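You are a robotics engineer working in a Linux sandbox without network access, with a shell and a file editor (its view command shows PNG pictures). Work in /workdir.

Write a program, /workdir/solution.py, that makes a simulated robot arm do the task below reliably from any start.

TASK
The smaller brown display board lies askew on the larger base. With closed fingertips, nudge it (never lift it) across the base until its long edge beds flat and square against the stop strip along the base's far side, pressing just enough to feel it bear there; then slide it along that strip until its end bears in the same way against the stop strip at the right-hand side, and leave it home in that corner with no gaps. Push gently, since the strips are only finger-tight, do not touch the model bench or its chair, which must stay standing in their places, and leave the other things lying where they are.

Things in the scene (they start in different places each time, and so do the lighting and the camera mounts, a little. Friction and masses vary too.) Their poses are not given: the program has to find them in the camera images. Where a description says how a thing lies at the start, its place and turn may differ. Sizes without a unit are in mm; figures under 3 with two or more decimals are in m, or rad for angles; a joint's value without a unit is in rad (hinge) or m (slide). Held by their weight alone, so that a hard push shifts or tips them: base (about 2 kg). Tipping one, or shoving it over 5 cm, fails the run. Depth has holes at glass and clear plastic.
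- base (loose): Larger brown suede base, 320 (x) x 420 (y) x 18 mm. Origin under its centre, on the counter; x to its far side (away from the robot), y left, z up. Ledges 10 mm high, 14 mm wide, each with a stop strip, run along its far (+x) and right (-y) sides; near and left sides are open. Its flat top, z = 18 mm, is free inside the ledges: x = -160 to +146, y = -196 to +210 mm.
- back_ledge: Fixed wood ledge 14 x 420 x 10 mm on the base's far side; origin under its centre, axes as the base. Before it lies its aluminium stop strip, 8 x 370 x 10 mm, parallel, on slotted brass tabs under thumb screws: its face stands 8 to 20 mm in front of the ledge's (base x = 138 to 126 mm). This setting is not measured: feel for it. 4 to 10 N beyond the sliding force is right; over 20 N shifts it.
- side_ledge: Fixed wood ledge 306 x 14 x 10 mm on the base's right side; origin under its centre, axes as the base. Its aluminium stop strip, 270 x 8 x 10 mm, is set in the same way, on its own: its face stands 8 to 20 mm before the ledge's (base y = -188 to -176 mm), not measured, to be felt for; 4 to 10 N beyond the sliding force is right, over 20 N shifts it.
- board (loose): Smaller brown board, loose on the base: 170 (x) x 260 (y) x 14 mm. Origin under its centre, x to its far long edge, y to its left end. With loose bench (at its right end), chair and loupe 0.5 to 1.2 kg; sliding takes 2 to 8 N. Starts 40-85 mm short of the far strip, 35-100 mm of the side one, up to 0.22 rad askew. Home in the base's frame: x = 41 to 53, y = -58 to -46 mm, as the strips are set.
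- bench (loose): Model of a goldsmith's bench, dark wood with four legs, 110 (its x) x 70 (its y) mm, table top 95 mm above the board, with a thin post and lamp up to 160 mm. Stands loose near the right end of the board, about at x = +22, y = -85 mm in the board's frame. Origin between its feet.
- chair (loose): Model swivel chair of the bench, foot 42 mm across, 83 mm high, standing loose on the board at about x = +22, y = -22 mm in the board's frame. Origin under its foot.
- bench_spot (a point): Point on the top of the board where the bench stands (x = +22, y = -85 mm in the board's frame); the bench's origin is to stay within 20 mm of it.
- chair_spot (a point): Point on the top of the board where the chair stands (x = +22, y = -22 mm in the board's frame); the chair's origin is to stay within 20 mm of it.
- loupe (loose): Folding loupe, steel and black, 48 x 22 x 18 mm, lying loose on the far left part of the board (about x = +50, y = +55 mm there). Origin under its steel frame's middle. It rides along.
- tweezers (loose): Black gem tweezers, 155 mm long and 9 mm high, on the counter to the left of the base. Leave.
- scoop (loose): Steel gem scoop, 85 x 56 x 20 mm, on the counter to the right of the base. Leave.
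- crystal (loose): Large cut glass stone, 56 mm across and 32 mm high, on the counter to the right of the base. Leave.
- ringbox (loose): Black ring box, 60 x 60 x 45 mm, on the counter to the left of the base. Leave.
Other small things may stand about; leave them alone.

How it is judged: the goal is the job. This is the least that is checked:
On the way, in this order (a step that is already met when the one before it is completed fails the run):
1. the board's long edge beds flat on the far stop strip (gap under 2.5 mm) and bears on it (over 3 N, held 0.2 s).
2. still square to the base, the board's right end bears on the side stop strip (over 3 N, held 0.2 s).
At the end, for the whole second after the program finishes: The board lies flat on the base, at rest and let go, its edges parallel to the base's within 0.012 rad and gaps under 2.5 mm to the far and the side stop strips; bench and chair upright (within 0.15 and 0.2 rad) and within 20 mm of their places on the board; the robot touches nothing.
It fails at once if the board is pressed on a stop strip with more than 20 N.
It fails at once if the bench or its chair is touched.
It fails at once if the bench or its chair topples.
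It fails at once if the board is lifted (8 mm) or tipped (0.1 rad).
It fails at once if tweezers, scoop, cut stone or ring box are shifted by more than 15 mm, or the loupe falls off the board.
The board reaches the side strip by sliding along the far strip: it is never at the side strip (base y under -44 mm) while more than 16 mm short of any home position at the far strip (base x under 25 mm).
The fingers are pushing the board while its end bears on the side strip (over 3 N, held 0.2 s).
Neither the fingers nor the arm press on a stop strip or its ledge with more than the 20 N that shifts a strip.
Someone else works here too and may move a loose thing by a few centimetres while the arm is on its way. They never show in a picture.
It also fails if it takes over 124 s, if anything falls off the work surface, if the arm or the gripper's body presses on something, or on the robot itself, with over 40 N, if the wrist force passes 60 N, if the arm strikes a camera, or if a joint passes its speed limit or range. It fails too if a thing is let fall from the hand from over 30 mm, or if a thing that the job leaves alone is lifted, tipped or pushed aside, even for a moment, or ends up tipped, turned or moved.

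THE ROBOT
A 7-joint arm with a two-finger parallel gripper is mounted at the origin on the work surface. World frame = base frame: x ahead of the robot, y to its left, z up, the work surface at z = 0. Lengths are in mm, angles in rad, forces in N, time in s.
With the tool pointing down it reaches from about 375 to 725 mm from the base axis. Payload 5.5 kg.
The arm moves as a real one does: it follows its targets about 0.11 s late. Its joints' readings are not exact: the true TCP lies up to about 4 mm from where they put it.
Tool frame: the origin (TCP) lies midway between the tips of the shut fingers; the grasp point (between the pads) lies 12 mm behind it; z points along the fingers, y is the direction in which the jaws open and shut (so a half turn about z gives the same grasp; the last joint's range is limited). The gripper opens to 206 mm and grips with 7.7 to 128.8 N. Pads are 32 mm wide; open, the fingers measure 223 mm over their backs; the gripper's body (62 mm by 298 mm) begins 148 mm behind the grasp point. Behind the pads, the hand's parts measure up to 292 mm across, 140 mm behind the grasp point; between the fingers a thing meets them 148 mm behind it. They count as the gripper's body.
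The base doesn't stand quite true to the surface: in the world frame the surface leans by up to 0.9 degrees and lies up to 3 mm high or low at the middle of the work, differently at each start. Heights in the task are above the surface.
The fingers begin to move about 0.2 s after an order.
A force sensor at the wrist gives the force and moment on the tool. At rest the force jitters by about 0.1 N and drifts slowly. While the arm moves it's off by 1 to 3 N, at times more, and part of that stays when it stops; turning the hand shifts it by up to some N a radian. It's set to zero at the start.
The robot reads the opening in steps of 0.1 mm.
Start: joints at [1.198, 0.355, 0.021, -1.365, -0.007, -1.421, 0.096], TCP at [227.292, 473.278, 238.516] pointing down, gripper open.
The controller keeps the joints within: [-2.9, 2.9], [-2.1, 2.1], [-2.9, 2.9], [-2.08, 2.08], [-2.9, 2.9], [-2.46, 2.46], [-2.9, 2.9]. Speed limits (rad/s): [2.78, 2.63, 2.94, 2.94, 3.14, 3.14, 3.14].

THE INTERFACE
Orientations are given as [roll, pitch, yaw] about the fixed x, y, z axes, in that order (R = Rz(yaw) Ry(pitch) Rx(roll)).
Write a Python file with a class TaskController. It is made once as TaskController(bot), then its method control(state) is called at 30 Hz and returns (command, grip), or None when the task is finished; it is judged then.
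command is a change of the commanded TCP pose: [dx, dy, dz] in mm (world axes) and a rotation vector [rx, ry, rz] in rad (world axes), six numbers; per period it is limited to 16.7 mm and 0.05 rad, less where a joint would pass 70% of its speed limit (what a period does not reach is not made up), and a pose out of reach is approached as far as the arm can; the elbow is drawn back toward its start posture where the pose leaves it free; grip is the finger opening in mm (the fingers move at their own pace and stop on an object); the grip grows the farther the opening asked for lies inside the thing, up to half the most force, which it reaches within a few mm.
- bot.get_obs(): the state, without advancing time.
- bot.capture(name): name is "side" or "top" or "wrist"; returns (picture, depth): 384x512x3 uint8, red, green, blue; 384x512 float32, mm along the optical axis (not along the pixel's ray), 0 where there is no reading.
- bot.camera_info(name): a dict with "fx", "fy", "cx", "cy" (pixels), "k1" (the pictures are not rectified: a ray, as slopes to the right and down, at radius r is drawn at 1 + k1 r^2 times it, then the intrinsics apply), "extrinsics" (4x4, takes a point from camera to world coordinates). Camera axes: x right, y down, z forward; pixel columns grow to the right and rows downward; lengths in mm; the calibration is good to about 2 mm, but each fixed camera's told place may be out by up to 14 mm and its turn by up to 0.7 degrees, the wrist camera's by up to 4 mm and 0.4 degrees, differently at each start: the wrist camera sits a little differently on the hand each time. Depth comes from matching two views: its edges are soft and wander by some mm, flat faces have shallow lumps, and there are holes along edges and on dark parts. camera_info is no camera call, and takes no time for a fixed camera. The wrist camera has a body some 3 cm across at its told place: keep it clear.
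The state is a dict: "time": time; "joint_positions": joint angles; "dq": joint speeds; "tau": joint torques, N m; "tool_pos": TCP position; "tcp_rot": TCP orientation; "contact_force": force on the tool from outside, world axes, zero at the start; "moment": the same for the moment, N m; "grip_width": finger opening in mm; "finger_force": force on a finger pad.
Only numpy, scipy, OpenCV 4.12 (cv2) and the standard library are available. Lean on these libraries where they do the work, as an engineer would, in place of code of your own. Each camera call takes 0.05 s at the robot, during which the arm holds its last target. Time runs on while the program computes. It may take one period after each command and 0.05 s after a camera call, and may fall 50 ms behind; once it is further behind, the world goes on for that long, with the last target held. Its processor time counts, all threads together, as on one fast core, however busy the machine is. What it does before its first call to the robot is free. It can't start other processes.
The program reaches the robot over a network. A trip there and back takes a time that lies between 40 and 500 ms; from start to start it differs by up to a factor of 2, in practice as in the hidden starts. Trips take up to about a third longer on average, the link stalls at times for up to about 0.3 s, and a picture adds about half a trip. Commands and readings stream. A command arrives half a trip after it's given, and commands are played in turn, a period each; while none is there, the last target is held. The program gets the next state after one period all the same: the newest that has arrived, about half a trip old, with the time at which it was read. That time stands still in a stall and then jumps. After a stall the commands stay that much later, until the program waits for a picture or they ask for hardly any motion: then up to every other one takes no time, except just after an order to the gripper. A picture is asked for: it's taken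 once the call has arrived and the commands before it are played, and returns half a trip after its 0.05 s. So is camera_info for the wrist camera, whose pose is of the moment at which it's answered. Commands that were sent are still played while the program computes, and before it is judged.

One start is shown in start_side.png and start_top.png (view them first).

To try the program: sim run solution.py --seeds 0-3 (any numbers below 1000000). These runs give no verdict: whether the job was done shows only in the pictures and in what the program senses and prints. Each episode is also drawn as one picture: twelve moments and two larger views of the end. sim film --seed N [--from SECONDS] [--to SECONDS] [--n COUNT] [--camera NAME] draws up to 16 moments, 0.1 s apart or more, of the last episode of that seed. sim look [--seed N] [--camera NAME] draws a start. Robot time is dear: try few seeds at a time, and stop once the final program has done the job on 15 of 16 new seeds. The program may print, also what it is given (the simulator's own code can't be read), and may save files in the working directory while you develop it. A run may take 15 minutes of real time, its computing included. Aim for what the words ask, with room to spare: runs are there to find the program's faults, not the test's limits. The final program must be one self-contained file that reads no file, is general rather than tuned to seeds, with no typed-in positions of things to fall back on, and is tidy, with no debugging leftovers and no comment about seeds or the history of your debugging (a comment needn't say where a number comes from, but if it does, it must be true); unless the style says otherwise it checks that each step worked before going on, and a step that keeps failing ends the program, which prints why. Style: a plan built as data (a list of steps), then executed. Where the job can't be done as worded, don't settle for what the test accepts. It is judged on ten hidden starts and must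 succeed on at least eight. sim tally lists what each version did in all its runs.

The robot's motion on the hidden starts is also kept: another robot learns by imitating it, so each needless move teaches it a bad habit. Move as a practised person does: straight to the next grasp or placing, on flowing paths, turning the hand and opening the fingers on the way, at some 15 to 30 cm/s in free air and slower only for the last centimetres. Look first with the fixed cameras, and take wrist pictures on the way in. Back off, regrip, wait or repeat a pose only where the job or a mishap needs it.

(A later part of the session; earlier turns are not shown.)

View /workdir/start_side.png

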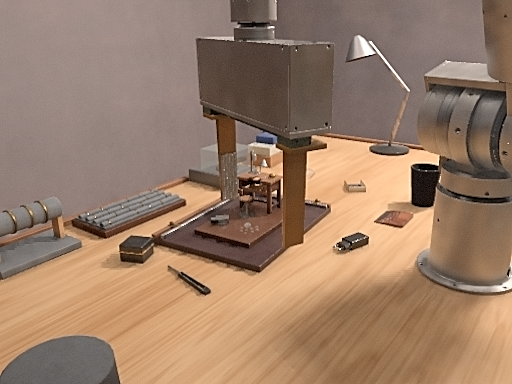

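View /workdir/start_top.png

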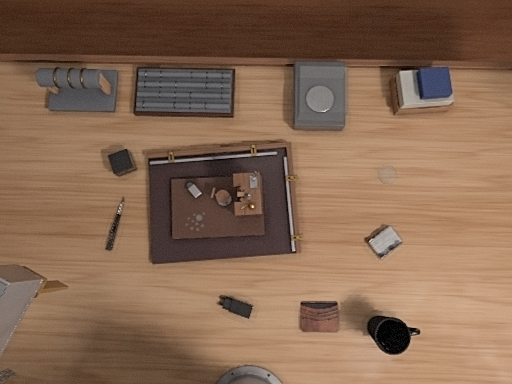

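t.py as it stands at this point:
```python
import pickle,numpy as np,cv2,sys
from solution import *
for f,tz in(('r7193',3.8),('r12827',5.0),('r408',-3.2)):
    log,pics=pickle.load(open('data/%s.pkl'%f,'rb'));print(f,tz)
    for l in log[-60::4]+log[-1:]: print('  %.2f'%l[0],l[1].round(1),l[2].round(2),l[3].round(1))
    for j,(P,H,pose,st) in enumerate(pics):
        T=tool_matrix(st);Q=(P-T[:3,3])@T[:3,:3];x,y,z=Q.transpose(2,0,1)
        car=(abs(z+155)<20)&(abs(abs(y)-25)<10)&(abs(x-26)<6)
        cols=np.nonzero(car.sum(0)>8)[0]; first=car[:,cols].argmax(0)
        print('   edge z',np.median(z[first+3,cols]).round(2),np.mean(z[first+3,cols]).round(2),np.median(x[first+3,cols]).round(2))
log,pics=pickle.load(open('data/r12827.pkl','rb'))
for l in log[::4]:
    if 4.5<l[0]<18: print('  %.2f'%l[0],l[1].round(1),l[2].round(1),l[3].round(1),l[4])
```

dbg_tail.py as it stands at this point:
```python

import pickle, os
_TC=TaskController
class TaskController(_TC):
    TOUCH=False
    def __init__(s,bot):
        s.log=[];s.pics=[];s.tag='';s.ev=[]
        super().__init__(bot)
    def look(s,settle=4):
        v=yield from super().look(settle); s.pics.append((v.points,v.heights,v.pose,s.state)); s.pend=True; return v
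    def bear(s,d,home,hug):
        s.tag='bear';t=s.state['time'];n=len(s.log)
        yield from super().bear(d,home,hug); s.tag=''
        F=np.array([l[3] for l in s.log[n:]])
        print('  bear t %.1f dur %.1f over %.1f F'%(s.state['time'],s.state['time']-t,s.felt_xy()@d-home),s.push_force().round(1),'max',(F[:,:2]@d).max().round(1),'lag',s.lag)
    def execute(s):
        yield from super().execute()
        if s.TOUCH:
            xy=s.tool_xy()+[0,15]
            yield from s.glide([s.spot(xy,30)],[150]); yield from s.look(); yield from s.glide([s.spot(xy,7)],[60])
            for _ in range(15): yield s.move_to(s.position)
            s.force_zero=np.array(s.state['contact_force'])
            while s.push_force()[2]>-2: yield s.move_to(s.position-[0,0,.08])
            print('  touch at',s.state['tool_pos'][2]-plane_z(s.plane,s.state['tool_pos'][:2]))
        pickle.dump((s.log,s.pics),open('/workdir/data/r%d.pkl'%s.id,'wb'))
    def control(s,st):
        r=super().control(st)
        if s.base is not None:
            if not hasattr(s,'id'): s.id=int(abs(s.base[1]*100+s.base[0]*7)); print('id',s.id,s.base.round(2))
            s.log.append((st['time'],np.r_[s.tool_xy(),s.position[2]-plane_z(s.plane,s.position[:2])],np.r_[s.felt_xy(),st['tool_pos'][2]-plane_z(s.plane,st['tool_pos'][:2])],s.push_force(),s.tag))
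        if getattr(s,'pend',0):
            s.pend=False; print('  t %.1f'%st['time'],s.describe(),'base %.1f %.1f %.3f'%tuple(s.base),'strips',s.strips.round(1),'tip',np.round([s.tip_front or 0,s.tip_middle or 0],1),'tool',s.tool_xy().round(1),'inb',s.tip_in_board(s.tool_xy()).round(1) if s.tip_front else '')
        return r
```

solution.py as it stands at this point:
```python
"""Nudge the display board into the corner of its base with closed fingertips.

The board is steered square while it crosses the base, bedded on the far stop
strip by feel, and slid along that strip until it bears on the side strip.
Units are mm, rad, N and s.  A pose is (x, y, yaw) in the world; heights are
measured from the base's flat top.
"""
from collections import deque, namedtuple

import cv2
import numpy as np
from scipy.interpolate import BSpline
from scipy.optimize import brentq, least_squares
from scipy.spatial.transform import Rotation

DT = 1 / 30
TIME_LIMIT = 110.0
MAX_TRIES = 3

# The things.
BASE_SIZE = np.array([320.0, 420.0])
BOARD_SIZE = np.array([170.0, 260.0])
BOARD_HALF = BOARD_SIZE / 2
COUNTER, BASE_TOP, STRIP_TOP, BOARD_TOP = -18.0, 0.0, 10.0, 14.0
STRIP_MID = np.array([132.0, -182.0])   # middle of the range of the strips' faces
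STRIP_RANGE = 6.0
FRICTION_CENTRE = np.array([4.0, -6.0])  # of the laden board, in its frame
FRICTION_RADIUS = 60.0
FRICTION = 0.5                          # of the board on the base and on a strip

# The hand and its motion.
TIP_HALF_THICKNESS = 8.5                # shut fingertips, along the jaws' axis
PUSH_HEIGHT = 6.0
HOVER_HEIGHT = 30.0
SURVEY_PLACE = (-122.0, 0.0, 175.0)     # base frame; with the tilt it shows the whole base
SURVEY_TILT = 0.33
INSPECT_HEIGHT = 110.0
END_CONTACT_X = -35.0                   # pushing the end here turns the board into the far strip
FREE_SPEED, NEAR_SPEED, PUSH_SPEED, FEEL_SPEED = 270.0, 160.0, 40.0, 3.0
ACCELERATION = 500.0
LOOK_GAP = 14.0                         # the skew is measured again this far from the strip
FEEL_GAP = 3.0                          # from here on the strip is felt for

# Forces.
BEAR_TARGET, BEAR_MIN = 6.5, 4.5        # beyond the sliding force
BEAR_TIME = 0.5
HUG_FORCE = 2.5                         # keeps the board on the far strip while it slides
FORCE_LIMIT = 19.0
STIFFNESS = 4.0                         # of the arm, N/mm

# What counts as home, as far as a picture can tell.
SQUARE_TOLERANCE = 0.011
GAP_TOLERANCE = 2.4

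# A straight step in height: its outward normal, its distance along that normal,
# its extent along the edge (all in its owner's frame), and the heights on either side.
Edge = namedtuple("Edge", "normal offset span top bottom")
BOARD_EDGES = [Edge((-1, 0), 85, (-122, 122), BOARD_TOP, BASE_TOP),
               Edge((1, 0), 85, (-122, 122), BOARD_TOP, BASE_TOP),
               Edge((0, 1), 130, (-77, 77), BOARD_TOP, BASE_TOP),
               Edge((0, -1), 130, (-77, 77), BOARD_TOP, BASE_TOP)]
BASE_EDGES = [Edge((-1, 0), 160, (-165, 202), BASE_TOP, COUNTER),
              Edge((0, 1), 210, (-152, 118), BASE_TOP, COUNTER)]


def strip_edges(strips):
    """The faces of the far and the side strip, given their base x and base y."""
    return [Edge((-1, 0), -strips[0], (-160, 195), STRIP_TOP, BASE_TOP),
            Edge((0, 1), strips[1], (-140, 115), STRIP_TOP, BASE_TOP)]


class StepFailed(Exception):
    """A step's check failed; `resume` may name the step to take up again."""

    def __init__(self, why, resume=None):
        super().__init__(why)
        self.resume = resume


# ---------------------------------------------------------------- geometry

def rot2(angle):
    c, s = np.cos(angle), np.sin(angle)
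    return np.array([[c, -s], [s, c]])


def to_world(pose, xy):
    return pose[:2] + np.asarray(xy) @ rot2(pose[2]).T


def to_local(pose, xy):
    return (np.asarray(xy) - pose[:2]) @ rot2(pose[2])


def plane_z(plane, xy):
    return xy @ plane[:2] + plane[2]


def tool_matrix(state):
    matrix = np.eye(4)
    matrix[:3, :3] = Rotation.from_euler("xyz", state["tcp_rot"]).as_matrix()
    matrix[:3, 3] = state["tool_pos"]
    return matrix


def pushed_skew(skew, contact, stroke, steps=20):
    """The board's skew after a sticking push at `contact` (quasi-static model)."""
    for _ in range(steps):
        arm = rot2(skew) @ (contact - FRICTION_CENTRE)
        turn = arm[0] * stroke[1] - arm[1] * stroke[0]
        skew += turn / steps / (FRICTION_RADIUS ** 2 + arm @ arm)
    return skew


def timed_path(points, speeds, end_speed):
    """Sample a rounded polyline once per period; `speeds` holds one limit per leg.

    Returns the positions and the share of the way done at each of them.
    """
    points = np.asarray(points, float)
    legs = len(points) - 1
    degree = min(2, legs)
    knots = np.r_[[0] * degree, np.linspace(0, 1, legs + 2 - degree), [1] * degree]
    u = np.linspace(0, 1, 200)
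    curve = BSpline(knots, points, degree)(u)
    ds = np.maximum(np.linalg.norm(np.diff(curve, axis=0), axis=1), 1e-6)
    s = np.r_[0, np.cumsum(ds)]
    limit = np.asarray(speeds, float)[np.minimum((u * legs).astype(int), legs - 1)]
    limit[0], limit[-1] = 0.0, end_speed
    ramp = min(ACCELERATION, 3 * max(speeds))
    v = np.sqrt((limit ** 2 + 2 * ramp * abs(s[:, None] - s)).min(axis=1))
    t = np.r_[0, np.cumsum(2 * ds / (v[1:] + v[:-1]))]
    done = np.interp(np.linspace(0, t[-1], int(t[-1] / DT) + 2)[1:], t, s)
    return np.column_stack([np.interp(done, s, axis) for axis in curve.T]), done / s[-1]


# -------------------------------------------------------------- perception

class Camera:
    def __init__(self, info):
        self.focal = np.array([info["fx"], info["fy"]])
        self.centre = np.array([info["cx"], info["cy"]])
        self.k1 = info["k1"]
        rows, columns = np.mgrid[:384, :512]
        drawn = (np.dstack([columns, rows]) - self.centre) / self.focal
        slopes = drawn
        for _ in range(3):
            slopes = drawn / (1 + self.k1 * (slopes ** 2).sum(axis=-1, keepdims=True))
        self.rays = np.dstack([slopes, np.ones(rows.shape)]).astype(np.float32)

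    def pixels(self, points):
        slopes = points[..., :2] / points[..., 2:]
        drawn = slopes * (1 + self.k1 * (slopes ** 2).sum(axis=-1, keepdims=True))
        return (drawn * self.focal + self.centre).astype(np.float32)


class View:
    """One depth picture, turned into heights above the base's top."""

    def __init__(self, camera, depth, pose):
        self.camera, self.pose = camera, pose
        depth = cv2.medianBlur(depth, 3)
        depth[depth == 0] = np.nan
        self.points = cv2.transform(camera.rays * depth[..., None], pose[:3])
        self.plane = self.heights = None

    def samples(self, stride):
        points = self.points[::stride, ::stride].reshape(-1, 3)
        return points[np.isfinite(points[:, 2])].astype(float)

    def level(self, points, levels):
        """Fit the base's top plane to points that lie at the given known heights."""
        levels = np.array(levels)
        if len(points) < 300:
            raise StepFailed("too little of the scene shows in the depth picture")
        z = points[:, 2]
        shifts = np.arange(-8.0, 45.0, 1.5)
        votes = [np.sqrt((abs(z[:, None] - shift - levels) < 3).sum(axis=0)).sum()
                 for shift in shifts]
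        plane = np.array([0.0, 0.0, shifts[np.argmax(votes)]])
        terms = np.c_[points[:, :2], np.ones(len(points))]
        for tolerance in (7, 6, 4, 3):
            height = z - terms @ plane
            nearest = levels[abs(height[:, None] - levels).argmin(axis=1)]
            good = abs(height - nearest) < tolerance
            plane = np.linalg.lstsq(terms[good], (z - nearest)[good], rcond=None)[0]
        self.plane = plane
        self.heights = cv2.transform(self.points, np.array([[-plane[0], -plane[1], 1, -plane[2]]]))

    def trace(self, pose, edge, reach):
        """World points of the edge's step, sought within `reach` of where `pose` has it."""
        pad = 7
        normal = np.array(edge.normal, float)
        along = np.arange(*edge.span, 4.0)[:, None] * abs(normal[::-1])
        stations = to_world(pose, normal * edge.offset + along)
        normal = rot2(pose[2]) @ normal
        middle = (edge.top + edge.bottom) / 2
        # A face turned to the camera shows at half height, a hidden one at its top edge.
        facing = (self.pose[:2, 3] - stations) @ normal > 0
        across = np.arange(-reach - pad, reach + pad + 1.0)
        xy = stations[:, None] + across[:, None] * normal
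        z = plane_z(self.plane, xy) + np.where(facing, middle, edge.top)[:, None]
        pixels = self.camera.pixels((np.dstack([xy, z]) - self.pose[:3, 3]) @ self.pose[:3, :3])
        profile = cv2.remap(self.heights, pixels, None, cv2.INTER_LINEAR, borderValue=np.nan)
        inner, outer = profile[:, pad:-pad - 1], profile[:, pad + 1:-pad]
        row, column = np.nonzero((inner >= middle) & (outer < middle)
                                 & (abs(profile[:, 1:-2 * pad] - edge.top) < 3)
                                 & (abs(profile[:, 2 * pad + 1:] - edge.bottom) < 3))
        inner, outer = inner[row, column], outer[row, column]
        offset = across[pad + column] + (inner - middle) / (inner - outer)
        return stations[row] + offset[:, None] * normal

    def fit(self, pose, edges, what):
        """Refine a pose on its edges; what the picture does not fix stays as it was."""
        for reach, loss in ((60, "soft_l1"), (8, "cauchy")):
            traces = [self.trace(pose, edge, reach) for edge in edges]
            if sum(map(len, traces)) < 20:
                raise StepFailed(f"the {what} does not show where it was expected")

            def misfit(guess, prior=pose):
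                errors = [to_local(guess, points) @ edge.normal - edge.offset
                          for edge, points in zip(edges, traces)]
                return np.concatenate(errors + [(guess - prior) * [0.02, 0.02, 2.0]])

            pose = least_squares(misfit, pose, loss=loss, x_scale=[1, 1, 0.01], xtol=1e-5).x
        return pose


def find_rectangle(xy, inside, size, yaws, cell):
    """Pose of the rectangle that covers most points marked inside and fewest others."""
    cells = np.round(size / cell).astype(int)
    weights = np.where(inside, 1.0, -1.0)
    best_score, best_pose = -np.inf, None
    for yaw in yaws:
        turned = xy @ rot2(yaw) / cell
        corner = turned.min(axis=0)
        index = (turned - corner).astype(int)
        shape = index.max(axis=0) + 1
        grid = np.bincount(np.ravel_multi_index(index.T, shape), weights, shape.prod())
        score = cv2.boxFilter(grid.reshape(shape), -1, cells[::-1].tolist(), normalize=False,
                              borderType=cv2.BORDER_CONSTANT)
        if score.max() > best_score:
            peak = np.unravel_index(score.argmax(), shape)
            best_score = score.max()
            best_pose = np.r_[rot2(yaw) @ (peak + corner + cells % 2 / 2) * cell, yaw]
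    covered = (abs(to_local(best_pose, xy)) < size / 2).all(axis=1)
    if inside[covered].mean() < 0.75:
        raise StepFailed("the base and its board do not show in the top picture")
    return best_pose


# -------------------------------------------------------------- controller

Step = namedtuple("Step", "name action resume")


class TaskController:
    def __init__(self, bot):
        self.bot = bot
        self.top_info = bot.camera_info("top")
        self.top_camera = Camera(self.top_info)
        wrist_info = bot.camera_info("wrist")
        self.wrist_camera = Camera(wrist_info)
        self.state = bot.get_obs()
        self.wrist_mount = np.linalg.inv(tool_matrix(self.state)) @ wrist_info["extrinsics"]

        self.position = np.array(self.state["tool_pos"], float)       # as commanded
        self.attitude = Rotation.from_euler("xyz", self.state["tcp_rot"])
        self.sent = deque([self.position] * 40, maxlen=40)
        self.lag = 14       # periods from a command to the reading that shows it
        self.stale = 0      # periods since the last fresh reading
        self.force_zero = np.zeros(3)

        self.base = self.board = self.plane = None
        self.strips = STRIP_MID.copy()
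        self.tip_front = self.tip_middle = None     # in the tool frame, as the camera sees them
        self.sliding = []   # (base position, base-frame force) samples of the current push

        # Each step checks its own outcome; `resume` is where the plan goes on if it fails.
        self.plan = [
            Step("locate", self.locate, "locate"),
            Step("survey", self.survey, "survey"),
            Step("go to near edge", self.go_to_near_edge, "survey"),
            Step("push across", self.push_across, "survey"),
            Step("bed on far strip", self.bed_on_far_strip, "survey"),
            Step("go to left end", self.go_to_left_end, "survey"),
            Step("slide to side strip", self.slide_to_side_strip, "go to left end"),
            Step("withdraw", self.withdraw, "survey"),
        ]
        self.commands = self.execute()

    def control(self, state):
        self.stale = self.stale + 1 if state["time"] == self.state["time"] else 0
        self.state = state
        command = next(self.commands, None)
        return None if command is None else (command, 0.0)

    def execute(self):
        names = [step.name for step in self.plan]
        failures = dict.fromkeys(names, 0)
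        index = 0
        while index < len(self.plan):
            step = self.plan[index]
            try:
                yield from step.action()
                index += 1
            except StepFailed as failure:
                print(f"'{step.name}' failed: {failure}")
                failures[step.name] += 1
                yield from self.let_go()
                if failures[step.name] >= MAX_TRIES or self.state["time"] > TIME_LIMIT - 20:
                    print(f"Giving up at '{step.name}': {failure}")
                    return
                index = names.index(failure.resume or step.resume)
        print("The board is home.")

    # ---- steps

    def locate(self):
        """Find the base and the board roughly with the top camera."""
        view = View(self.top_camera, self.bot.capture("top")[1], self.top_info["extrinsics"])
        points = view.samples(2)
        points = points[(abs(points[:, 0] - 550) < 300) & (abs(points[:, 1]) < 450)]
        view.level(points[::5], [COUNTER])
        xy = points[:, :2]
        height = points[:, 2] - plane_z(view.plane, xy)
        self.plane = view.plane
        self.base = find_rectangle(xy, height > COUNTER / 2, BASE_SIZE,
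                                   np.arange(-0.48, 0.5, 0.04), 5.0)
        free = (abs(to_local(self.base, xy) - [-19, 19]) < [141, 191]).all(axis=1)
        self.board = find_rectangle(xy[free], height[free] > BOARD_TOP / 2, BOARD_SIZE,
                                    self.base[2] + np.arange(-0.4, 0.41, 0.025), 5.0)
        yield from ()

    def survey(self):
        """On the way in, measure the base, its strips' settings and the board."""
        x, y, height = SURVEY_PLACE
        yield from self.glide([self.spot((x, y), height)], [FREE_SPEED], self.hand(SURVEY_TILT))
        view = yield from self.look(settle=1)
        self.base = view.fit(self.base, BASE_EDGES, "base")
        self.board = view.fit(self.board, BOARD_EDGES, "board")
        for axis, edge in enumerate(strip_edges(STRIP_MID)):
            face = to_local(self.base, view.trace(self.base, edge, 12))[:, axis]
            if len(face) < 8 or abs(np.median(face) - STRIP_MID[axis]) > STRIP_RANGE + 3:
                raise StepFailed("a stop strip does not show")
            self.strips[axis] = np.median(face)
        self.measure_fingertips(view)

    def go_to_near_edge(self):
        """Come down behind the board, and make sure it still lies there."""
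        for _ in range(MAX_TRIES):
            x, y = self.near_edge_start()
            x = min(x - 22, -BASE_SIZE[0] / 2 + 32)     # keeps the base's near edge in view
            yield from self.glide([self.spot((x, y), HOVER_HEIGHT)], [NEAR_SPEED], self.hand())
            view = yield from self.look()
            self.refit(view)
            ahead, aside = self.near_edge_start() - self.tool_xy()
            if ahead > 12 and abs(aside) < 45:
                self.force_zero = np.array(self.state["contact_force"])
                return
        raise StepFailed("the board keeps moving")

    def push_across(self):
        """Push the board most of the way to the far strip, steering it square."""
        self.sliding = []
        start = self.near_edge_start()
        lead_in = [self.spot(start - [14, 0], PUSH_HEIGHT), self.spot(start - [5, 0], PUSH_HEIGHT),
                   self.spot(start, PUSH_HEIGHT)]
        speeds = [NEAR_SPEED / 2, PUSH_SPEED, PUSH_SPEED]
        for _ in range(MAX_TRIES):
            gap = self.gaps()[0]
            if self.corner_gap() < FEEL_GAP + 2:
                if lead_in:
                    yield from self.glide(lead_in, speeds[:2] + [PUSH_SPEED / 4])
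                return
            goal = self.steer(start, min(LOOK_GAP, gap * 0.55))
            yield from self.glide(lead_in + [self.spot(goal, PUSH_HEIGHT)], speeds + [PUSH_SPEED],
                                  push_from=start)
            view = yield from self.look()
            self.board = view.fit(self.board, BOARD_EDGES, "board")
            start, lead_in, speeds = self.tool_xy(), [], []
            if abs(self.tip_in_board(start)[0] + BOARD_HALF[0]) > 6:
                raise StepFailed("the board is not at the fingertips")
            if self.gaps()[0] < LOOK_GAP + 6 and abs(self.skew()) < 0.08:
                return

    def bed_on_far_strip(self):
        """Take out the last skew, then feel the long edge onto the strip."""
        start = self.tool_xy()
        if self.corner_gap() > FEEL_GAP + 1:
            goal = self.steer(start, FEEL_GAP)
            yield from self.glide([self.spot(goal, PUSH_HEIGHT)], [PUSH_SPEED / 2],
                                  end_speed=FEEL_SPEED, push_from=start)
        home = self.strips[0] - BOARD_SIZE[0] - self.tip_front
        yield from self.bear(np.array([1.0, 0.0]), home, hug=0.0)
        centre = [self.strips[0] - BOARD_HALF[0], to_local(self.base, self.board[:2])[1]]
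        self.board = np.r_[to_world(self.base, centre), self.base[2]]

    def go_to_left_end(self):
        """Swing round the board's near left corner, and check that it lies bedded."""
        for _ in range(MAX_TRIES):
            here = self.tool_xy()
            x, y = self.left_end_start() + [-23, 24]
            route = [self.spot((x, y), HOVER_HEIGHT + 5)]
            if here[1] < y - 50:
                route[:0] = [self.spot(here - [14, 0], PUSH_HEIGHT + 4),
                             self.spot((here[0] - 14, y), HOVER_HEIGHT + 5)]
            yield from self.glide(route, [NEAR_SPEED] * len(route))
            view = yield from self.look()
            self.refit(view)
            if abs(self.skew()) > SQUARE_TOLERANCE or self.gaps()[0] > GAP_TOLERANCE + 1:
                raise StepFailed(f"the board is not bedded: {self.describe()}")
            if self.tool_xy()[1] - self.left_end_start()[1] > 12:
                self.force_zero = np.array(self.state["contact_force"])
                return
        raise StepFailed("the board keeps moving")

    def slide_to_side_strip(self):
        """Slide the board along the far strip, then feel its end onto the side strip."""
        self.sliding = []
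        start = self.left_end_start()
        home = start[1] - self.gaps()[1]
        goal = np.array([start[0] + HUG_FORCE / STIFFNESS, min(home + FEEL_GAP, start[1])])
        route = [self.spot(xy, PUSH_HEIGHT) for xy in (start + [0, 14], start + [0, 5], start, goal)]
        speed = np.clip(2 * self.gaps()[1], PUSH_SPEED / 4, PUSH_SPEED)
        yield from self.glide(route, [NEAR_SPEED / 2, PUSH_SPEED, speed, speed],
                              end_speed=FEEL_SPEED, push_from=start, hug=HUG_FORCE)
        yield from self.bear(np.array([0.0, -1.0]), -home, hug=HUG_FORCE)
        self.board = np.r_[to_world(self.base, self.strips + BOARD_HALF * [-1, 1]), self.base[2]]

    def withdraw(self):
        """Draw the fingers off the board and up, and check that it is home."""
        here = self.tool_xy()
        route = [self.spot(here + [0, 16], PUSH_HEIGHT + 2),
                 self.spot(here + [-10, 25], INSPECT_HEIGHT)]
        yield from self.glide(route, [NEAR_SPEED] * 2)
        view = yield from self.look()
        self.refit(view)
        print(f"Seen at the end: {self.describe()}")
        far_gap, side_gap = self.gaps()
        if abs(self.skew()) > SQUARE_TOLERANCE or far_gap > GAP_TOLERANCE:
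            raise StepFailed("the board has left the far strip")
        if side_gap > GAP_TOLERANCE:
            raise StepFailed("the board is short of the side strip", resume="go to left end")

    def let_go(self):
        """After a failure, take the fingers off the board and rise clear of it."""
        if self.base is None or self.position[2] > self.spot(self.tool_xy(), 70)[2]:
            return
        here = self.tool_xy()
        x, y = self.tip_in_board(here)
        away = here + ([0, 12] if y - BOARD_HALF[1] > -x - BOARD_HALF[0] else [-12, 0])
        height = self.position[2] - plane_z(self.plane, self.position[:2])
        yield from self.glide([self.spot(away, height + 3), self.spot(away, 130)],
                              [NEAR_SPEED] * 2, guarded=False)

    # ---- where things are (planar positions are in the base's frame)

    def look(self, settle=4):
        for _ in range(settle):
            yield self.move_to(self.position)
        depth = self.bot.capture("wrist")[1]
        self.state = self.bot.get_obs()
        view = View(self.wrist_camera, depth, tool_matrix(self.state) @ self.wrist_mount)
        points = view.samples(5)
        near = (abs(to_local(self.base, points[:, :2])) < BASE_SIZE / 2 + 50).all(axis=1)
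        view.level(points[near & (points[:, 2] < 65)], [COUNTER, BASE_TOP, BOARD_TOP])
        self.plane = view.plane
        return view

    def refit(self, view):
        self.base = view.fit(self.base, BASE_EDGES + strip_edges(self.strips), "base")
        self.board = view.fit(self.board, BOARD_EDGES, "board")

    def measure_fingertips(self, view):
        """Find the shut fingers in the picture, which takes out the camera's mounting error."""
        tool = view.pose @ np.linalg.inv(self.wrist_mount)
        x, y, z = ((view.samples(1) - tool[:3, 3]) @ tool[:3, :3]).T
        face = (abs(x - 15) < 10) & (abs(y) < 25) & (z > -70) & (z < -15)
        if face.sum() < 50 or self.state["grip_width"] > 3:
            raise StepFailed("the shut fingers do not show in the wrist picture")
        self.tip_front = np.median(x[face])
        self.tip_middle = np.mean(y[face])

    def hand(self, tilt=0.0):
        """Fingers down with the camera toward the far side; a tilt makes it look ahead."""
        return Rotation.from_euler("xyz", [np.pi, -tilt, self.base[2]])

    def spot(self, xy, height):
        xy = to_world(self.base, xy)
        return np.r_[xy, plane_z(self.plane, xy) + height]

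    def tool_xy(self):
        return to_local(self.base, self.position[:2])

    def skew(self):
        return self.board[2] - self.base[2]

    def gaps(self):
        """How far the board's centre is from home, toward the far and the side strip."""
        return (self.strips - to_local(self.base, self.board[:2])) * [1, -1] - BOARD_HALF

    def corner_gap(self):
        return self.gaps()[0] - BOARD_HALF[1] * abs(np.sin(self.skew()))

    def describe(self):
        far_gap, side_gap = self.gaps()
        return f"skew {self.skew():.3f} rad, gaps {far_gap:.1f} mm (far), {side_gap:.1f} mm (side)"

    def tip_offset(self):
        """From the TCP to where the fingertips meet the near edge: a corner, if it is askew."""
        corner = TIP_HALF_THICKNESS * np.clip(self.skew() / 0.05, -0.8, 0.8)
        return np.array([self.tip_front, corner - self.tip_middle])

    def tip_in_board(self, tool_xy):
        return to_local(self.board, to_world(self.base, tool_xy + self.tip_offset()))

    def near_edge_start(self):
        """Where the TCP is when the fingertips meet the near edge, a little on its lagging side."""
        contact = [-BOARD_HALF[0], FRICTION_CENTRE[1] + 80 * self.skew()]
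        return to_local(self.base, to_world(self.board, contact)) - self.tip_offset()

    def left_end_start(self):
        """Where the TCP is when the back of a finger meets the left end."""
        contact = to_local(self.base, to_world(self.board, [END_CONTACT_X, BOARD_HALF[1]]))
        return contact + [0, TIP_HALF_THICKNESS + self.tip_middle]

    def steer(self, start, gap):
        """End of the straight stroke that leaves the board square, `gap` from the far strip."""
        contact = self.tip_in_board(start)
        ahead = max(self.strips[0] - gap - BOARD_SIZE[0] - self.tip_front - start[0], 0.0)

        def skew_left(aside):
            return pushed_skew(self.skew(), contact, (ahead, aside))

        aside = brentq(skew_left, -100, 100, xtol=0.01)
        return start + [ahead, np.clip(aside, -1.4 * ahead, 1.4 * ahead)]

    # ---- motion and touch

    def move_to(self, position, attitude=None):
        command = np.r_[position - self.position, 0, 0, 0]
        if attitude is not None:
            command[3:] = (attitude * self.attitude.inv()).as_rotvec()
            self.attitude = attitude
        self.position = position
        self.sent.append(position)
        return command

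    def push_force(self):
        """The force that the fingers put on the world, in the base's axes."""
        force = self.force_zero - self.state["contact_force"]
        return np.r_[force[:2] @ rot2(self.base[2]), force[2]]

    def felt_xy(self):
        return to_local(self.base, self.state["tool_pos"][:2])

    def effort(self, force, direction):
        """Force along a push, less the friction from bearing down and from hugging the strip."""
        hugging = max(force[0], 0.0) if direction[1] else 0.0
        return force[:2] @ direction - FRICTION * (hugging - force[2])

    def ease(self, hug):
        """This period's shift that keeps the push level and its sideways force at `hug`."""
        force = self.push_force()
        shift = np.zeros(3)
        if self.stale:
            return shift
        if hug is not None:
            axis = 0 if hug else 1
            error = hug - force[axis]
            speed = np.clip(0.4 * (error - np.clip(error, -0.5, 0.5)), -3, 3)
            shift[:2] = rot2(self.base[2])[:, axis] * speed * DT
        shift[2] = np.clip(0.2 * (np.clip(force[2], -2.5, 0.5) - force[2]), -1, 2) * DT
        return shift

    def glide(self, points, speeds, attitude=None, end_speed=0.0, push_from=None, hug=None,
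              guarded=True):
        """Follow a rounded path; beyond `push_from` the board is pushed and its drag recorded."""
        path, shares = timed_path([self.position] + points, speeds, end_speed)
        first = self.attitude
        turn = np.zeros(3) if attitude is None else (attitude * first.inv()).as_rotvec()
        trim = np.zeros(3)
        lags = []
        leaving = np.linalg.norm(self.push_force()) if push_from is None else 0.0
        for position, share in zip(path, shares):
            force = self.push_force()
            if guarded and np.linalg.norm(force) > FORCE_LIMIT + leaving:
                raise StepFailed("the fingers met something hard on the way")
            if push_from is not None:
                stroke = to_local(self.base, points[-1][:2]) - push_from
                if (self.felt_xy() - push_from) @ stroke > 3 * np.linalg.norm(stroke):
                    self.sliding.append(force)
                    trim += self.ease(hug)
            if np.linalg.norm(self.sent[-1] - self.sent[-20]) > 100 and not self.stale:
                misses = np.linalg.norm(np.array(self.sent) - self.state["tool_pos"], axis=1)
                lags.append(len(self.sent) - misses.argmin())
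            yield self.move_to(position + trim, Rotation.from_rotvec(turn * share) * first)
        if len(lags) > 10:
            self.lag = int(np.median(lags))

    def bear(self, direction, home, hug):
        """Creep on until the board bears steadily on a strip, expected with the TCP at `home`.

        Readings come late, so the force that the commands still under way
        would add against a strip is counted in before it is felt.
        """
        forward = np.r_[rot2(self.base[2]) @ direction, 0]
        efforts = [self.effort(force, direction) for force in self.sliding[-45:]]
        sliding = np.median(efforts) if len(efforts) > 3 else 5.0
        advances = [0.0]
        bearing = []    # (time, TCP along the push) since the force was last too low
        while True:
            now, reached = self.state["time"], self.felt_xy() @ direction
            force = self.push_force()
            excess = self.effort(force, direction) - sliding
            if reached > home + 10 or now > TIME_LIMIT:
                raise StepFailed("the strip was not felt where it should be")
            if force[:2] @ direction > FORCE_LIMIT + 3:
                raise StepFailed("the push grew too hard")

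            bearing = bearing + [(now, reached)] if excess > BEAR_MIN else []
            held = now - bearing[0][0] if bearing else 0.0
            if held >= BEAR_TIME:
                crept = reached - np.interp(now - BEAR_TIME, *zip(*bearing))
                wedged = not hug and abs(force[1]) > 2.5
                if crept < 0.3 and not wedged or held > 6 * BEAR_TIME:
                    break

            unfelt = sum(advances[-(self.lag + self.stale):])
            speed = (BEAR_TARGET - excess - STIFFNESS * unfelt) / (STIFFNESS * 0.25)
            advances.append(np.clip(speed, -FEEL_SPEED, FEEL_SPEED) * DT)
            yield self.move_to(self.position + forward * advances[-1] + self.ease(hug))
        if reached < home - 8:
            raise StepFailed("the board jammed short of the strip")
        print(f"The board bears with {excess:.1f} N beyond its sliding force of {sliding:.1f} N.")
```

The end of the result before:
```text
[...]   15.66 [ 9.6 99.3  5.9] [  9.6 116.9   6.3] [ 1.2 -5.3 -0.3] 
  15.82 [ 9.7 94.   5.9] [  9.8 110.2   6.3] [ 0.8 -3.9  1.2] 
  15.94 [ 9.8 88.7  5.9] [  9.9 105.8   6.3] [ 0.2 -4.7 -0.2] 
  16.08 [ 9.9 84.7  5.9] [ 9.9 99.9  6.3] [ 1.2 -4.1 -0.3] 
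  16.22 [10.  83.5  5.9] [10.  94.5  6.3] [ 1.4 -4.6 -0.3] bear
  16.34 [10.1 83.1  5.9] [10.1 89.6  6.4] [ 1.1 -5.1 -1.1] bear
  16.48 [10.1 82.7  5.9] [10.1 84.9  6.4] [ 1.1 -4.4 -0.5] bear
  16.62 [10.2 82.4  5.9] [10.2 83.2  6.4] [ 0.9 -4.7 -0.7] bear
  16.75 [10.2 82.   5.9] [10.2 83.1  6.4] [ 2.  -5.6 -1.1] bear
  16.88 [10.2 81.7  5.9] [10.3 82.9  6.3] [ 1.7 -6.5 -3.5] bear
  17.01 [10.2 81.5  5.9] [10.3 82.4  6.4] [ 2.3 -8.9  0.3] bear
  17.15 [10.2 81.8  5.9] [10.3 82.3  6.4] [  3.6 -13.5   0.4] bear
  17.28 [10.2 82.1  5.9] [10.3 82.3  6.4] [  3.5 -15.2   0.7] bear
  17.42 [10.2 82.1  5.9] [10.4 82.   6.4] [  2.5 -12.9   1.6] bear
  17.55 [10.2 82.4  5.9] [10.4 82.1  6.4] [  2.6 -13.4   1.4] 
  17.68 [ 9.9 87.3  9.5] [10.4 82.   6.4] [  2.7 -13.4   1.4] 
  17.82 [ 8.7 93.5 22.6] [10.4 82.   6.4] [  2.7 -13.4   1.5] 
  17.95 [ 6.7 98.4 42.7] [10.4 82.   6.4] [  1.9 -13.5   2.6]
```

```bash
cd /workdir; cat > t.py <<'E'
import pickle,numpy as np,cv2,sys
from solution import *
np.set_printoptions(suppress=True,linewidth=200)
for f,tz in(('r7193',3.8),('r12827',5.0),('r408',-3.2)):
    log,pics=pickle.load(open('data/%s.pkl'%f,'rb'));print(f,tz)
    for j,(P,H,pose,st) in enumerate(pics):
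        k=np.isfinite(H);A=np.c_[P[k][:,:2],np.ones(k.sum())];c=np.linalg.lstsq(A[::50],(P[k][:,2]-H[k])[::50],rcond=None)[0]
        h=H[k];hist=[int((abs(h-l)<2).sum()/1000) for l in(-32,-18,-14,-4,0,4,14,18,28)]
        print('  %.2f'%st['time'],st['tool_pos'].round(1),'dq',abs(st['dq']).max().round(3),'slope',c[:2].round(4),'z@(520,30) %.1f'%plane_z(c,np.array([520,30.])),'h %.1f'%(st['tool_pos'][2]-plane_z(c,st['tool_pos'][:2])),hist)
E
python3 t.py
```

```text
r7193 3.8
  3.49 [466.1  54.9 197.2] dq 0.006 slope [-0.0049  0.0169] z@(520,30) 19.1 h 177.4 [0, 53, 1, 0, 33, 3, 20, 0, 0]
  4.30 [465.2  45.5 194.7] dq 0.009 slope [-0.0087  0.0145] z@(520,30) 17.7 h 176.3 [0, 54, 1, 0, 32, 3, 20, 0, 0]
  5.05 [463.9  41.7 193.5] dq 0.004 slope [-0.0075  0.0138] z@(520,30) 18.4 h 174.5 [0, 53, 1, 0, 33, 3, 20, 0, 0]
  6.97 [466.3  55.9  48.9] dq 0.004 slope [-0.0045  0.0141] z@(520,30) 19.9 h 28.4 [0, 5, 0, 0, 53, 3, 44, 1, 0]
r12827 5.0
  3.12 [423.   91.5 188.7] dq 0.006 slope [-0.0188 -0.0016] z@(520,30) 14.7 h 172.3 [0, 48, 1, 0, 34, 2, 21, 1, 1]
  4.95 [421.5  53.7  45.7] dq 0.016 slope [-0.0195  0.005 ] z@(520,30) 17.2 h 26.4 [0, 12, 0, 0, 47, 1, 48, 1, 0]
  7.38 [482.9  69.5  23.9] dq 0.005 slope [-0.0193  0.0024] z@(520,30) 17.3 h 5.8 [0, 0, 0, 0, 43, 1, 57, 1, 0]
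  13.68 [535.9 237.5  53.1] dq 0.005 slope [-0.0205  0.0006] z@(520,30) 17.5 h 35.8 [0, 43, 0, 0, 27, 1, 42, 2, 6]
  19.12 [551.3 180.8 127.9] dq 0.002 slope [-0.0207  0.0017] z@(520,30) 17.4 h 110.9 [0, 45, 0, 0, 33, 1, 33, 1, 3]
  20.71 [443.5  76.2 194.5] dq 0.015 slope [-0.014   0.0024] z@(520,30) 16.8 h 176.5 [0, 49, 0, 0, 38, 1, 20, 1, 1]
  21.27 [445.6  72.5 193.2] dq 0.016 slope [-0.0193  0.0004] z@(520,30) 14.8 h 176.9 [0, 50, 0, 0, 37, 1, 20, 1, 1]
  21.86 [446.3  71.3 192.5] dq 0.002 slope [-0.0195 -0.0001] z@(520,30) 14.6 h 176.4 [0, 50, 0, 0, 37, 1, 20, 1, 1]
  23.72 [445.   86.9  45.8] dq 0.015 slope [-0.0175  0.0023] z@(520,30) 16.4 h 27.9 [0, 6, 0, 0, 77, 1, 36, 1, 0]
r408 -3.2
  3.68 [439.  -39.4 195.1] dq 0.01 slope [0.0101 0.0095] z@(520,30) 16.1 h 180.5 [0, 53, 0, 0, 32, 2, 19, 0, 0]
  5.61 [401.8 -14.1  44.1] dq 0.01 slope [0.0075 0.0113] z@(520,30) 16.1 h 29.4 [0, 21, 0, 0, 38, 1, 45, 1, 0]
  8.93 [491.7 -26.7  20.8] dq 0.006 slope [0.0074 0.01  ] z@(520,30) 16.1 h 5.4 [0, 0, 0, 0, 41, 1, 57, 1, 0]
  14.99 [543.8 144.1  53.3] dq 0.006 slope [0.0015 0.0101] z@(520,30) 16.2 h 35.8 [0, 54, 0, 0, 22, 0, 41, 1, 0]
  22.09 [560.2  87.5 127.7] dq 0.002 slope [0.006  0.0099] z@(520,30) 16.5 h 110.4 [0, 53, 0, 0, 27, 1, 32, 1, 0]
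  23.56 [559.1 102.4  47.5] dq 0.005 slope [0.0011 0.0117] z@(520,30) 16.6 h 30.0 [0, 41, 0, 0, 32, 1, 38, 1, 0]
```

```bash
cd /workdir; cat > ed.py <<'E'
s=open('solution.py').read()
def rep(a,b):
    global s
    assert s.count(a)==1,a
    s=s.replace(a,b)
rep('(-122.0, 0.0, 175.0) ','(-125.0, 0.0, 235.0) ')
rep('SURVEY_TILT = 0.33','SURVEY_TILT = 0.24')
rep('TIP_HALF_THICKNESS = 8.5 ','TIP_HALF_THICKNESS = 9.5 ')
rep('FRICTION_RADIUS = 60.0','FRICTION_RADIUS = 85.0')
rep('BEAR_TARGET, BEAR_MIN = 6.5, 4.5        # beyond the sliding force\nBEAR_TIME = 0.5',
    'BEAR_MIN, BEAR_TARGET, BEAR_MAX = 4.3, 6.0, 8.5     # beyond the sliding force\nBEAR_TIME = 0.4')
rep('''# its extent along the edge (all in its owner's frame), and the heights on either side.
Edge = namedtuple("Edge", "normal offset span top bottom")''','''# its extent along the edge (all in its owner's frame), the heights on either side,
# and the distances before it at which the ground must lie low.
Edge = namedtuple("Edge", "normal offset span top bottom clear", defaults=[(7,)])''')
rep('''(-152, 118), BASE_TOP, COUNTER)]''','''(-152, 118), BASE_TOP, COUNTER),
              Edge((1, 0), 160, (-200, 200), STRIP_TOP, COUNTER),
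              Edge((0, -1), 210, (-150, 150), STRIP_TOP, COUNTER)]''')
rep('''    return [Edge((-1, 0), -strips[0], (-160, 195), STRIP_TOP, BASE_TOP),
            Edge((0, 1), strips[1], (-140, 115), STRIP_TOP, BASE_TOP)]''','''    clear = (7, 12, 17)     # tells a strip from the equally high ledge behind it
    return [Edge((-1, 0), -strips[0], (-160, 198), STRIP_TOP, BASE_TOP, clear),
            Edge((0, 1), strips[1], (-140, 115), STRIP_TOP, BASE_TOP, clear)]''')
rep('pad = 7\n','pad = max(edge.clear) + 1\n')
a=s.index('        inner, outer = profile[:, pad:'); b=s.index('    def fit(')
s=s[:a]+'''
        def height_at(distance):
            return profile[:, pad + distance:pad + distance + 2 * reach + 1]

        found = (height_at(0) >= middle) & (height_at(1) < middle)
        found &= abs(height_at(-6) - edge.top) < 3
        for distance in edge.clear:
            found &= abs(height_at(distance + 1) - edge.bottom) < 3
        row, column = np.nonzero(found)
        if len(row) < 4:
            return np.empty((0, 2))
        inner, outer = height_at(0)[found], height_at(1)[found]
        offset = across[pad + column] + (inner - middle) / (inner - outer)
        return stations[row] + offset[:, None] * normal

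'''+s[b:]
rep('+ 80 * self.skew()','+ 120 * self.skew()')
rep('''            if force[:2] @ direction > FORCE_LIMIT + 3:
''','''            if excess > 2 * BEAR_MAX:
''')
rep('''            unfelt = sum(advances[-(self.lag + self.stale):])
            speed = (BEAR_TARGET - excess - STIFFNESS * unfelt) / (STIFFNESS * 0.25)
''','''            coming = excess + STIFFNESS * sum(advances[-(self.lag + self.stale):])
            speed = (np.clip(coming, BEAR_TARGET, BEAR_MAX) - coming) / (STIFFNESS * 0.2)
''')
open('solution.py','w').write(s)
s=open('dbg_tail.py').read()
rep("    def execute(s):","""    def steer(s,start,gap):
        g=super().steer(start,gap); print('  steer',[round(float(v),3) for v in np.r_[s.skew(),s.tip_in_board(start),g-start]]); return g
    def measure_fingertips(s,v):
        super().measure_fingertips(v); T=v.pose@np.linalg.inv(s.wrist_mount); x,y,z=((v.points-T[:3,3])@T[:3,:3]).transpose(2,0,1)
        car=(abs(z+155)<20)&(abs(abs(y)-25)<10)&(abs(x-26)<6); cols=np.nonzero(car.sum(0)>8)[0]; first=car[:,cols].argmax(0)
        print('  carriage z',np.median(z[first+3,cols]).round(2),np.median(x[first+3,cols]).round(2))
    def execute(s):""")
rep("if s.TOUCH:","print('  q4',min(l[5] for l in s.log).round(2))\n        if s.TOUCH and s.tool_xy()[1]>90:")
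rep("s.push_force(),s.tag))","s.push_force(),s.tag,st['joint_positions'][3]))")
open('dbg_tail.py','w').write(s)
E
python3 ed.py; cat solution.py dbg_tail.py | sed 's/TOUCH=False/TOUCH=True/' > dbg.py; sim run dbg.py --seeds 0,2,4,5 || sim run dbg.py --seeds 4-7
```

```text
seed 0: ran (43.33 s, 0.05 s of it while the program computed)
  peaks (forces smoothed over 0.04 s; joint_speed as a share of its limit): {'wrist_N': 17.68, 'joint_speed': 0.28}
  printed:
    id 7193 [ 5.8628e+02  3.0900e+01 -2.0000e-01]
      carriage z -153.0 25.14
      t 3.0 skew 0.100 rad, gaps 54.1 mm (far), 89.8 mm (side) base 569.5 31.6 -0.173 strips [ 133.6 -181. ] tip [13.1  1.1] tool [-108.4    5.6] inb [-92.1 -17.6]
      steer [0.103, -85.0, 6.35, 41.141, 14.214]
      t 5.3 skew 0.103 rad, gaps 54.9 mm (far), 90.9 mm (side) base 569.6 27.2 -0.177 strips [ 133.6 -181. ] tip [13.1  1.1] tool [-128.9   33.6] inb [-108.9   11.5]
      steer [0.001, -85.485, 0.509, 11.0, -0.57]
      t 8.0 skew 0.001 rad, gaps 13.5 mm (far), 94.9 mm (side) base 569.6 27.2 -0.177 strips [ 133.6 -181. ] tip [13.1  1.1] tool [-63.4  45.2] inb [-85.4   0.5]
    The board bears with 4.7 N beyond its sliding force of 5.1 N.
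      bear t 12.9 dur 3.6 over 0.2 F [13.7 -1.  -7.9] max 13.7 lag 13
    'go to left end' failed: the board is not bedded: skew 0.013 rad, gaps -0.6 mm (far), 94.0 mm (side)
      t 14.6 skew 0.013 rad, gaps -0.6 mm (far), 94.0 mm (side) base 569.7 27.4 -0.191 strips [ 133.6 -181. ] tip [13.1  1.1] tool [-12.4 208.4] inb [-46.3 167.4]
      carriage z -153.02 25.16
      t 17.6 skew -0.005 rad, gaps -0.6 mm (far), 93.8 mm (side) base 569.5 29.6 -0.171 strips [ 133.  -181.2] tip [12.9  1.2] tool [-124.5    0.4] inb [-159.9  -45.3]
      t 19.9 skew 0.001 rad, gaps -0.2 mm (far), 95.4 mm (side) base 570.2 26.3 -0.178 strips [ 133.  -181.2] tip [12.9  1.2] tool [-129.1   40.9] inb [-164.4   -4.2]
    The board bears with 5.5 N beyond its sliding force of 5.0 N.
      bear t 24.3 dur 1.9 over -0.0 F [11.4 -0.7 -1.8] max 11.9 lag 13
      t 26.0 skew -0.003 rad, gaps -0.6 mm (far), 94.4 mm (side) base 570.5 26.0 -0.176 strips [ 133.  -181.2] tip [12.9  1.2] tool [ -9.6 208.9] inb [-45.8 163.7]
    The board bears with 5.5 N beyond its sliding force of 6.1 N.
      bear t 33.0 dur 3.1 over -0.3 F [  3.  -12.9   0.3] max 13.0 lag 13
    Seen at the end: skew 0.001 rad, gaps -1.5 mm (far), 1.0 mm (side)
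    The board is home.
      q4 -1.86
      t 34.1 skew 0.001 rad, gaps -1.5 mm (far), 1.0 mm (side) base 569.0 28.4 -0.175 strips [ 133.  -181.2] tip [12.9  1.2] tool [  6.7 109.7] inb [-29.8 158.8]
      t 35.6 skew 0.001 rad, gaps -1.5 mm (far), 1.0 mm (side) base 569.0 28.4 -0.175 strips [ 133.  -181.2] tip [12.9  1.2] tool [  6.7 124.7] inb [-29.8 173.8]
      touch at -2.2516942732281144
seed 2: ran (28.07 s, 0.05 s of it while the program computed)
  peaks (forces smoothed over 0.04 s; joint_speed as a share of its limit): {'wrist_N': 19.09, 'joint_speed': 0.18}
  printed:
    id 2350 [ 5.5784e+02 -6.2550e+01 -1.6000e-01]
      carriage z -150.65 24.32
      t 3.2 skew -0.197 rad, gaps 61.2 mm (far), 77.8 mm (side) base 539.2 -58.6 -0.150 strips [ 133.4 -178.1] tip [12.2  1.5] tool [-106.     0.2] inb [-71.9 -53.6]
      steer [-0.196, -85.0, -29.542, 51.837, -26.004]
      t 5.5 skew -0.196 rad, gaps 61.7 mm (far), 77.4 mm (side) base 536.6 -64.6 -0.157 strips [ 133.4 -178.1] tip [12.2  1.5] tool [-134.7   31.4] inb [-105.7  -28. ]
      steer [-0.019, -85.66, -26.128, 11.0, -0.905]
      t 8.4 skew -0.019 rad, gaps 12.9 mm (far), 67.6 mm (side) base 536.6 -64.6 -0.157 strips [ 133.4 -178.1] tip [12.2  1.5] tool [-62.8  -0.1] inb [-85.6 -26.1]
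    The board bears with 11.9 N beyond its sliding force of 5.1 N.
      bear t 12.3 dur 2.5 over -0.9 F [15.4  2.   3.4] max 14.8 lag 12
      t 14.1 skew 0.000 rad, gaps -0.1 mm (far), 67.0 mm (side) base 534.4 -65.1 -0.156 strips [ 133.4 -178.1] tip [12.2  1.5] tool [ -7.1 185.1] inb [-43.3 164.8]
    The board bears with 11.3 N beyond its sliding force of 4.4 N.
      bear t 18.9 dur 1.6 over -1.6 F [  2.  -15.    3.4] max 17.7 lag 12
    Seen at the end: skew -0.002 rad, gaps 1.0 mm (far), 1.2 mm (side)
    The board is home.
      q4 -1.93
      t 20.0 skew -0.002 rad, gaps 1.0 mm (far), 1.2 mm (side) base 535.0 -63.4 -0.150 strips [ 133.4 -178.1] tip [12.2  1.5] tool [  5.4 117.1] inb [-30.2 162.1]
      t 21.6 skew -0.002 rad, gaps 1.0 mm (far), 1.2 mm (side) base 535.0 -63.4 -0.150 strips [ 133.4 -178.1] tip [12.2  1.5] tool [  5.4 132.1] inb [-30.2 177.1]
      touch at 0.5574061808961339
seed 4: ran (28.01 s, 0.05 s of it while the program computed)
  peaks (forces smoothed over 0.04 s; joint_speed as a share of its limit): {'wrist_N': 14.56, 'joint_speed': 0.17}
  printed:
    id 1458 [ 5.7178e+02 -2.5440e+01 -1.6000e-01]
      carriage z -149.65 28.51
      t 3.0 skew -0.144 rad, gaps 62.6 mm (far), 58.0 mm (side) base 579.3 -25.3 -0.147 strips [ 135.  -178.3] tip [16.5  0.2] tool [-132.4    0.3] inb [-99.9 -31.7]
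      steer [-0.145, -85.0, -23.441, 51.774, -19.028]
      t 5.1 skew -0.145 rad, gaps 63.3 mm (far), 58.1 mm (side) base 579.7 -28.4 -0.151 strips [ 135.  -178.3] tip [16.5  0.2] tool [-139.3    9.1] inb [-107.1  -24.2]
      steer [0.004, -85.564, -12.89, 11.0, 1.525]
      t 8.1 skew 0.004 rad, gaps 13.5 mm (far), 49.8 mm (side) base 579.7 -28.4 -0.151 strips [ 135.  -178.3] tip [16.5  0.2] tool [-65.5 -12.3] inb [-85.5 -12.9]
    The board bears with 7.8 N beyond its sliding force of 3.8 N.
      bear t 12.9 dur 3.6 over -0.0 F [10.1 -0.9  2.9] max 9.7 lag 17
      t 14.7 skew -0.004 rad, gaps -1.5 mm (far), 53.6 mm (side) base 578.7 -31.4 -0.152 strips [ 135.  -178.3] tip [16.5  0.2] tool [ -7.6 168.1] inb [-43.2 161.8]
    The board bears with 6.5 N beyond its sliding force of 4.1 N.
      bear t 19.2 dur 1.8 over -0.3 F [  2.9 -11.7   0.5] max 11.9 lag 17
    Seen at the end: skew -0.000 rad, gaps -1.4 mm (far), 0.1 mm (side)
    The board is home.
      q4 -1.84
      t 20.4 skew -0.000 rad, gaps -1.4 mm (far), 0.1 mm (side) base 578.1 -29.5 -0.151 strips [ 135.  -178.3] tip [16.5  0.2] tool [  9.5 115.2] inb [-25.5 163.2]
      t 21.8 skew -0.000 rad, gaps -1.4 mm (far), 0.1 mm (side) base 578.1 -29.5 -0.151 strips [ 135.  -178.3] tip [16.5  0.2] tool [  9.5 130.1] inb [-25.5 178.1]
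      touch at 0.8552308509890025
seed 5: ran (28.77 s, 0.06 s of it while the program computed)
  peaks (forces smoothed over 0.04 s; joint_speed as a share of its limit): {'wrist_N': 15.7, 'joint_speed': 0.18}
  printed:
    id 12517 [ 5.7322e+02  8.5050e+01 -8.0000e-02]
      carriage z -150.49 30.18
      t 2.7 skew -0.197 rad, gaps 76.2 mm (far), 61.8 mm (side) base 572.3 77.5 -0.089 strips [ 129.  -181.8] tip [18.3  1.1] tool [-124.9    6.4] inb [-70.4 -26.7]
      steer [-0.201, -85.0, -30.077, 66.627, -24.418]
      t 4.8 skew -0.201 rad, gaps 76.3 mm (far), 62.3 mm (side) base 571.8 78.0 -0.086 strips [ 129.  -181.8] tip [18.3  1.1] tool [-161.     6.5] inb [-105.6  -34.5]
      steer [0.005, -85.718, -20.54, 11.0, 2.735]
      t 8.1 skew 0.005 rad, gaps 13.4 mm (far), 55.0 mm (side) base 571.8 78.0 -0.086 strips [ 129.  -181.8] tip [18.3  1.1] tool [-73.3 -17.6] inb [-85.7 -20.5]
    The board bears with 8.6 N beyond its sliding force of 3.8 N.
      bear t 13.2 dur 3.9 over 0.4 F [10.5 -0.7  3.8] max 10.7 lag 12
      t 15.1 skew -0.007 rad, gaps -0.2 mm (far), 56.4 mm (side) base 572.4 77.8 -0.081 strips [ 129.  -181.8] tip [18.3  1.1] tool [-13.6 167.9] inb [-40.6 160.5]
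    The board bears with 5.7 N beyond its sliding force of 3.0 N.
      bear t 19.6 dur 1.7 over -0.3 F [ 3.1 -9.6  1.4] max 12.5 lag 12
    Seen at the end: skew -0.000 rad, gaps -1.3 mm (far), 0.3 mm (side)
    The board is home.
      q4 -1.9
      t 20.8 skew -0.000 rad, gaps -1.3 mm (far), 0.3 mm (side) base 571.0 79.4 -0.084 strips [ 129.  -181.8] tip [18.3  1.1] tool [  2.4 112.5] inb [-24.5 162.9]
      t 22.2 skew -0.000 rad, gaps -1.3 mm (far), 0.3 mm (side) base 571.0 79.4 -0.084 strips [ 129.  -181.8] tip [18.3  1.1] tool [  2.4 127.5] inb [-24.5 177.8]
      touch at -0.03510708911899485
seed 0 drawn, picture: /workdir/pics/film_14_0.png
seed 2 drawn, picture: /workdir/pics/film_14_2.png
seed 4 drawn, picture: /workdir/pics/film_14_4.png
seed 5 drawn, picture: /workdir/pics/film_14_5.png
4 run
```

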